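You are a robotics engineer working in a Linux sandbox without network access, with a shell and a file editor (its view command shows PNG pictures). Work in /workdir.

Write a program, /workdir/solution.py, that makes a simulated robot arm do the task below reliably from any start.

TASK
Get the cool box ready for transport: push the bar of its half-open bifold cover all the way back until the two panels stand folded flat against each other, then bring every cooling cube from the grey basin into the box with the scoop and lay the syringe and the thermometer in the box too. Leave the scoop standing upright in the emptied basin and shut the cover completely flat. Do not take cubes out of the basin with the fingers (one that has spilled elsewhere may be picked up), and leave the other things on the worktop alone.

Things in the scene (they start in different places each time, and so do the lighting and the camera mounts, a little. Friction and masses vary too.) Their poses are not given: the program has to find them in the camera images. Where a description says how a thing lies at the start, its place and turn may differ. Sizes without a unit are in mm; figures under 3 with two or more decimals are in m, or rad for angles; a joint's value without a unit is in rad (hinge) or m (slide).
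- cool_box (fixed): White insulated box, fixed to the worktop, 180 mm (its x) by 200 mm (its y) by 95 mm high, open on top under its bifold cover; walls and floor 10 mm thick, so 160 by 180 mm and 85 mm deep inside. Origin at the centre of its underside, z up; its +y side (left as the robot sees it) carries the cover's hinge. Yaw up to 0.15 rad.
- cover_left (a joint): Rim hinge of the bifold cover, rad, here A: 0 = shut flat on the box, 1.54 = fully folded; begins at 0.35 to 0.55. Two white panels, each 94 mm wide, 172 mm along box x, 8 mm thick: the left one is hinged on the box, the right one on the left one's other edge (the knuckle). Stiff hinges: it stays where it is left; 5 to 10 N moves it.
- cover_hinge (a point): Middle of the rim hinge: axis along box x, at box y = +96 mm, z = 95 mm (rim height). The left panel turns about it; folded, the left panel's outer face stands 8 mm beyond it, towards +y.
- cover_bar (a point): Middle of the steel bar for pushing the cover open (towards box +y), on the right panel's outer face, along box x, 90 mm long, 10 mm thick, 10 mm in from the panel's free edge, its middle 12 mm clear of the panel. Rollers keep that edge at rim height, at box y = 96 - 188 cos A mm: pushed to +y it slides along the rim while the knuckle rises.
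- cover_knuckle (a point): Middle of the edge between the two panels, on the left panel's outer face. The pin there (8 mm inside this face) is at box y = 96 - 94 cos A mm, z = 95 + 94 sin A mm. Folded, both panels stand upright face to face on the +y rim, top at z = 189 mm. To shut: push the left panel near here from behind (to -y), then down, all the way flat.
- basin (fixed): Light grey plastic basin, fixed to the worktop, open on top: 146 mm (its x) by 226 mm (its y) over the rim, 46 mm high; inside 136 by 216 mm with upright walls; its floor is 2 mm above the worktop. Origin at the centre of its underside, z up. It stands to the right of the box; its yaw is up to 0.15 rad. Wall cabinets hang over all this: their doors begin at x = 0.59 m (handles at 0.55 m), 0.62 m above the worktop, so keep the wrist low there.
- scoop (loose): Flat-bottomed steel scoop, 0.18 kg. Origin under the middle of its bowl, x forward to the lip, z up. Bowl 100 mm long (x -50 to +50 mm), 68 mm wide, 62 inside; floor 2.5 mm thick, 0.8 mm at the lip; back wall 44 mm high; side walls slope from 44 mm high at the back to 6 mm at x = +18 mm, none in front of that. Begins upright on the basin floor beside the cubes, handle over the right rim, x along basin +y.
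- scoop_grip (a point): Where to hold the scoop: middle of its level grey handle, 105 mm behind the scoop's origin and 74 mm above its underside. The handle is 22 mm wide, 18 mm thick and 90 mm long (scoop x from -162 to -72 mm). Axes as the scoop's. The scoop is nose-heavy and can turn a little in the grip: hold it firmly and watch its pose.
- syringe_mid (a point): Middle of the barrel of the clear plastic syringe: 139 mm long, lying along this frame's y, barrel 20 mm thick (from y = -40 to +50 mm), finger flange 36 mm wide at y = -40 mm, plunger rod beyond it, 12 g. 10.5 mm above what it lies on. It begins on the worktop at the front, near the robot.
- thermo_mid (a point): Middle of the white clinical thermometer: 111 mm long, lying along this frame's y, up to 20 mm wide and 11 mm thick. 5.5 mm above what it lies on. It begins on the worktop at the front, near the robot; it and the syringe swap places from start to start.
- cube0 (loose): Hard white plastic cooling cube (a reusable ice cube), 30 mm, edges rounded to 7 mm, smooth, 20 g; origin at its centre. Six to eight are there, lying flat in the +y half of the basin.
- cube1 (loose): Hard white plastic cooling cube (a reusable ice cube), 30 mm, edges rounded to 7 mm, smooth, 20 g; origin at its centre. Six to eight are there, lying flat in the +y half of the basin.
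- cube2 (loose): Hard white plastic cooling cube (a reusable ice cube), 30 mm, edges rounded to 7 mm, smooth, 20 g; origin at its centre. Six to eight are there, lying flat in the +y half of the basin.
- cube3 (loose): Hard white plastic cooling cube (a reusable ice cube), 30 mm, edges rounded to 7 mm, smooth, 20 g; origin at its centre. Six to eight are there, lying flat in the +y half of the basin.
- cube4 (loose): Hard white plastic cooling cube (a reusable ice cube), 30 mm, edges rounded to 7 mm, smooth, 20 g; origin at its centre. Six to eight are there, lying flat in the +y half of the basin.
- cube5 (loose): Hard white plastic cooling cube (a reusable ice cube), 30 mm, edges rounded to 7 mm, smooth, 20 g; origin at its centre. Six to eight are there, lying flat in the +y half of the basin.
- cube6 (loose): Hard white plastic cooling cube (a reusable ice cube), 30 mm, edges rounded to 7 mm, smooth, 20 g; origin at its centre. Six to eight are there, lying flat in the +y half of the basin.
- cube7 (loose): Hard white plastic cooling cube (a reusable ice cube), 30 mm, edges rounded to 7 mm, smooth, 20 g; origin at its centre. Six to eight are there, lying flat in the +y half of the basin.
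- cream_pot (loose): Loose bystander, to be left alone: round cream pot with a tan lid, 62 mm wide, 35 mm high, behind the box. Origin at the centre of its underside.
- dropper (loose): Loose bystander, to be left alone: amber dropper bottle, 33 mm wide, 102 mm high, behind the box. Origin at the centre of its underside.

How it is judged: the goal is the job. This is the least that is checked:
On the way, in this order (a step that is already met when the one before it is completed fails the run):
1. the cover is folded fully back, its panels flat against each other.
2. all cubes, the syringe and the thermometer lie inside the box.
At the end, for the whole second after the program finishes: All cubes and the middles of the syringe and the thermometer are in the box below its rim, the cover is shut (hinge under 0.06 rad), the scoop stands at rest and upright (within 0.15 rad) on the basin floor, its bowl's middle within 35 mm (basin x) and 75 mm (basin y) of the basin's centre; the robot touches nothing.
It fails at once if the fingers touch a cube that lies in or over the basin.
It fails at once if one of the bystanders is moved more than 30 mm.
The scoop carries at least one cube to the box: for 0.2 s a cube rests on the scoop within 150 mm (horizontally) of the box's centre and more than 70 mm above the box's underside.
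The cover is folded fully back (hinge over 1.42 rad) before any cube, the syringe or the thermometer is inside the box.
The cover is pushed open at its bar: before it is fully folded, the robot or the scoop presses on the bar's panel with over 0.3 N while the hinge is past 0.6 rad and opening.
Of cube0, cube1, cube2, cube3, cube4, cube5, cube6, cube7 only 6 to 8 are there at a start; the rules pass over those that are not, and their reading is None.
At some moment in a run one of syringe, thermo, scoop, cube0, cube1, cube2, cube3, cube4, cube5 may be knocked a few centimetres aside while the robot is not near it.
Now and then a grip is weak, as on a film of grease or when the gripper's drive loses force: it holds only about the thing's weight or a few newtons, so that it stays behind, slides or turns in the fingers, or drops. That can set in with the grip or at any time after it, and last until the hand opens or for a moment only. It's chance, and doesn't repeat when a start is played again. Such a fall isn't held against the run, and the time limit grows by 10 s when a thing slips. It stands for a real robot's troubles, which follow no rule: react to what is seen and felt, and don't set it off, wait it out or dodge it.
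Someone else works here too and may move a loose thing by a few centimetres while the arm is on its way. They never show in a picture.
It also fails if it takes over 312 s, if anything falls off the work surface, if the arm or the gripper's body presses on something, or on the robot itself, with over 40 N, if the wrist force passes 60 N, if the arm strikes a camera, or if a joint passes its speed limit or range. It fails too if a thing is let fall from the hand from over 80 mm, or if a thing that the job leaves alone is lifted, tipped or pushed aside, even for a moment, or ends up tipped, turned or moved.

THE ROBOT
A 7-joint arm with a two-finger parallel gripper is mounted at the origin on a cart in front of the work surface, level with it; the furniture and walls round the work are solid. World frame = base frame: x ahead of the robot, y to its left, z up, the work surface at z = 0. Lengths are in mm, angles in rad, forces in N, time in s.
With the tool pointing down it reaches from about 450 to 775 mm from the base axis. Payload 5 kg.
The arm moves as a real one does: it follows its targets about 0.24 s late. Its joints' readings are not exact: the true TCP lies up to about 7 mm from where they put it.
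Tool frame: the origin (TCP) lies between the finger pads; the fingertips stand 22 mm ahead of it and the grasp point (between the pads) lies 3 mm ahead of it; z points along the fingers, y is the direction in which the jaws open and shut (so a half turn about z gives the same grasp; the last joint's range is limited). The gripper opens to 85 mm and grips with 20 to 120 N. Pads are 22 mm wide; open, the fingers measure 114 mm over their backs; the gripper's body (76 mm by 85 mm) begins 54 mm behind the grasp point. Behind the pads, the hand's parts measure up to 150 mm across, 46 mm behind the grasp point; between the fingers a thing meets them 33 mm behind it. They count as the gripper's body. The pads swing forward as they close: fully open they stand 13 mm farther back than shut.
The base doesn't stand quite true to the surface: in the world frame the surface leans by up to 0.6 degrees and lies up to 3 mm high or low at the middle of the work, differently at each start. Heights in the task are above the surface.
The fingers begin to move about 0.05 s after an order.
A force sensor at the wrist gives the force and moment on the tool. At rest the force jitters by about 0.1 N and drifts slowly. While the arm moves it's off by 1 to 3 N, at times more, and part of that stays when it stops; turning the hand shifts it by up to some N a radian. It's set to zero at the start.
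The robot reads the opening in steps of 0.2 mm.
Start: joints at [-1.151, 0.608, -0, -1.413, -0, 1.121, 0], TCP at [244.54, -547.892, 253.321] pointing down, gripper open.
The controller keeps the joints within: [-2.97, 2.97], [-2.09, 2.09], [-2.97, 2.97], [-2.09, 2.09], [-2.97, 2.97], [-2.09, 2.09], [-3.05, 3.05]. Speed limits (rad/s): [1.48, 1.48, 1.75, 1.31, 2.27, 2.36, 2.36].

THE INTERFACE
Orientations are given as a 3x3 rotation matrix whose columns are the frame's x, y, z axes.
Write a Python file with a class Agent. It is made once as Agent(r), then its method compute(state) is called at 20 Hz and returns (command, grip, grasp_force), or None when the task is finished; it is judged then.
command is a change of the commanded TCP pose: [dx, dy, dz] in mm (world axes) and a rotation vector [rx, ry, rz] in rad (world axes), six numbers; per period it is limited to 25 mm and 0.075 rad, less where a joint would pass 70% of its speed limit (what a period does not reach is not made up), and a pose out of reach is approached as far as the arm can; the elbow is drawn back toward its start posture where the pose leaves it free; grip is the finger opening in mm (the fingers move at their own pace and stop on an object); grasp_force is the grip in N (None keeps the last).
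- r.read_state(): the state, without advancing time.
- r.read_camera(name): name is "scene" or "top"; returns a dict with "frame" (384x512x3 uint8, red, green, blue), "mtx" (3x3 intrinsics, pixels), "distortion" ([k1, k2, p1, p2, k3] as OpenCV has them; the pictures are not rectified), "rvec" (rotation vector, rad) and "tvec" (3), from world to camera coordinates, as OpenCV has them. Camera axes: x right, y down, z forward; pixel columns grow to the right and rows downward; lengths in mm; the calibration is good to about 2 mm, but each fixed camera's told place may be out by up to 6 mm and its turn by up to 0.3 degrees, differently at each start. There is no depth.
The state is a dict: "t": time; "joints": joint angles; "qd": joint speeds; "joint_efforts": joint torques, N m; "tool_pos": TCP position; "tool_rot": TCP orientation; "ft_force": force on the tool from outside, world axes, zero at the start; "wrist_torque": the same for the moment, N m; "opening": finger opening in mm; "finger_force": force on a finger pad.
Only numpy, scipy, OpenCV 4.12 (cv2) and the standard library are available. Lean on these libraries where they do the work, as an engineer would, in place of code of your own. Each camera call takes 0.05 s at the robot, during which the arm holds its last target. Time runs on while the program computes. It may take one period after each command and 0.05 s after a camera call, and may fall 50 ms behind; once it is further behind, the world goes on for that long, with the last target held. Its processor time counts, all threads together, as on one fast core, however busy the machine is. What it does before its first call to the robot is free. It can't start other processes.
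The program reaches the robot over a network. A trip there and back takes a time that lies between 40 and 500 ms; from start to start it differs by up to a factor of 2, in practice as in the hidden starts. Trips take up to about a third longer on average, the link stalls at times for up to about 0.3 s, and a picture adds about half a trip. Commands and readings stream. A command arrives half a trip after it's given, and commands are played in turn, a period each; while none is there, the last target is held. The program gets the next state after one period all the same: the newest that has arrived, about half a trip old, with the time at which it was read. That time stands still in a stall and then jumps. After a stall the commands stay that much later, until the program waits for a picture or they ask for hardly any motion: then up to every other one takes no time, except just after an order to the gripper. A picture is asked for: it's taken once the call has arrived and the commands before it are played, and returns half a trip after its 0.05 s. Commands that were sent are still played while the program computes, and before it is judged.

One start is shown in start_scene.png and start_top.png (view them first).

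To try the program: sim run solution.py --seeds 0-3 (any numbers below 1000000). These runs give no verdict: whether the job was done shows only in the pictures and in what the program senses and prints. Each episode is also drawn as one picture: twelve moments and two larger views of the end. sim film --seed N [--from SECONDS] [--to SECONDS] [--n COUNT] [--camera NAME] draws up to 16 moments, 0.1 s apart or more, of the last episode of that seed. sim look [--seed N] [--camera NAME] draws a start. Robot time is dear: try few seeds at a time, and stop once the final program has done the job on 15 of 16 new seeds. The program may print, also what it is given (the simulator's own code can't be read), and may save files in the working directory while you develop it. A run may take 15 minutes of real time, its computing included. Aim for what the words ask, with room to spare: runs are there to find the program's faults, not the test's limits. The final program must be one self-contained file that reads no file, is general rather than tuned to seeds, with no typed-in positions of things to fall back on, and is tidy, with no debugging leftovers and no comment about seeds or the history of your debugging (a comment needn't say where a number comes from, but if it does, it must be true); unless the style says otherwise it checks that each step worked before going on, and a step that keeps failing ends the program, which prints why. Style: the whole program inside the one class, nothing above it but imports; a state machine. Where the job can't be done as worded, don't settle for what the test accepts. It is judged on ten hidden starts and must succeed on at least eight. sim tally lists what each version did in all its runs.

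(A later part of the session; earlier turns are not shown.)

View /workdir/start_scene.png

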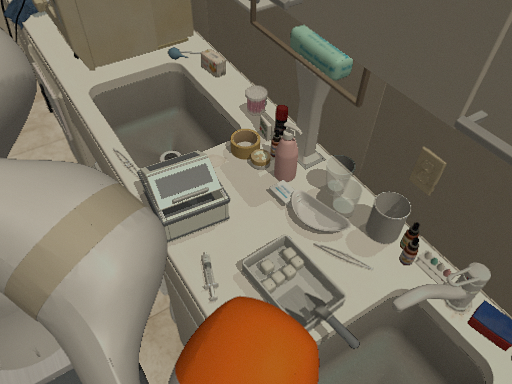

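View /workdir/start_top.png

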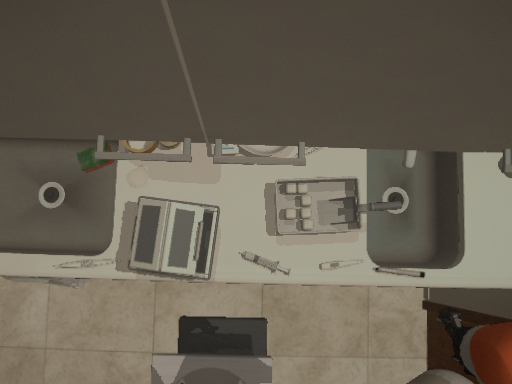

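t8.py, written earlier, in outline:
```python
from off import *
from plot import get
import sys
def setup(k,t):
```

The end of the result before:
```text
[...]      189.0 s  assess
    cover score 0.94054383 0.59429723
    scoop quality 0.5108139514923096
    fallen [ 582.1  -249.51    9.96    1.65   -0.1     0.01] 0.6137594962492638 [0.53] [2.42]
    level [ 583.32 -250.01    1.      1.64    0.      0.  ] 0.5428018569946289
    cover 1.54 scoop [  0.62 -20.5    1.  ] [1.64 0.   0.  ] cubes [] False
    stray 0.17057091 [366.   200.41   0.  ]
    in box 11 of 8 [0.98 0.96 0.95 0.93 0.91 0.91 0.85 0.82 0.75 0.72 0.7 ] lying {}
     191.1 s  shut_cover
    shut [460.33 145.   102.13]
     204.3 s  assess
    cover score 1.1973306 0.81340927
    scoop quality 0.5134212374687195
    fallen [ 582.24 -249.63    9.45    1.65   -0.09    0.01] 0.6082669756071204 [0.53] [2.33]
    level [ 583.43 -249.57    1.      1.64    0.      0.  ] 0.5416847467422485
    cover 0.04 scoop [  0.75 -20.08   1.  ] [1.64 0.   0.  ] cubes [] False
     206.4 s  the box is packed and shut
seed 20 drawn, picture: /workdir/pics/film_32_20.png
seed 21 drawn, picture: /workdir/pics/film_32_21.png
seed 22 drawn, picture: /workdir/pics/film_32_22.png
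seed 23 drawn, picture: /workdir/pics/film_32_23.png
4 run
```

```bash
cd /workdir && export OMP_NUM_THREADS=1; cat > t20.py <<'E'
from t8 import *
ims=[]
for spec in sys.argv[1:]:
    k,t=spec.split(':'); P=get(k)['pic']; i=next(i for i,d in enumerate(P) if d['t']>=float(t)-.06 and d['name']=='top')
    a=agent(); d=P[4]; a.box,a.basin,a.scene_shift=d['box'],d['basin'],d['shift']; print(d['shift'])
    for j in (i,i+1):
        v=view(a,P[j],P[j]['name'])
        M=np.array([a.at(a.basin,x,y,46) for x,y in ((-70.5,-110.5),(70.5,-110.5),(70.5,110.5),(-70.5,110.5))])
        u=px(a,v,M); c=u.mean(0).astype(int)-[70,55]
        im=cv2.resize(cv2.convertScaleAbs(v['frame'][c[1]:c[1]+110,c[0]:c[0]+140,::-1],alpha=1.2),None,fx=6,fy=6,interpolation=cv2.INTER_CUBIC)
        for p in ((u-c+.5)*6).astype(int): cv2.circle(im,tuple(map(int,p)),4,(0,0,255),-1)
        ims.append(im)
cv2.imwrite('pics/a.png',tile(ims,2))
E
python3 t20.py 2136:32 2138:124.5
```

View /workdir/pics/a.png

```text
[[3.36 2.47 0.  ]
 [3.15 3.91 0.  ]]
[[-1.2   3.04  0.  ]
 [-1.31  1.53  0.  ]]
```

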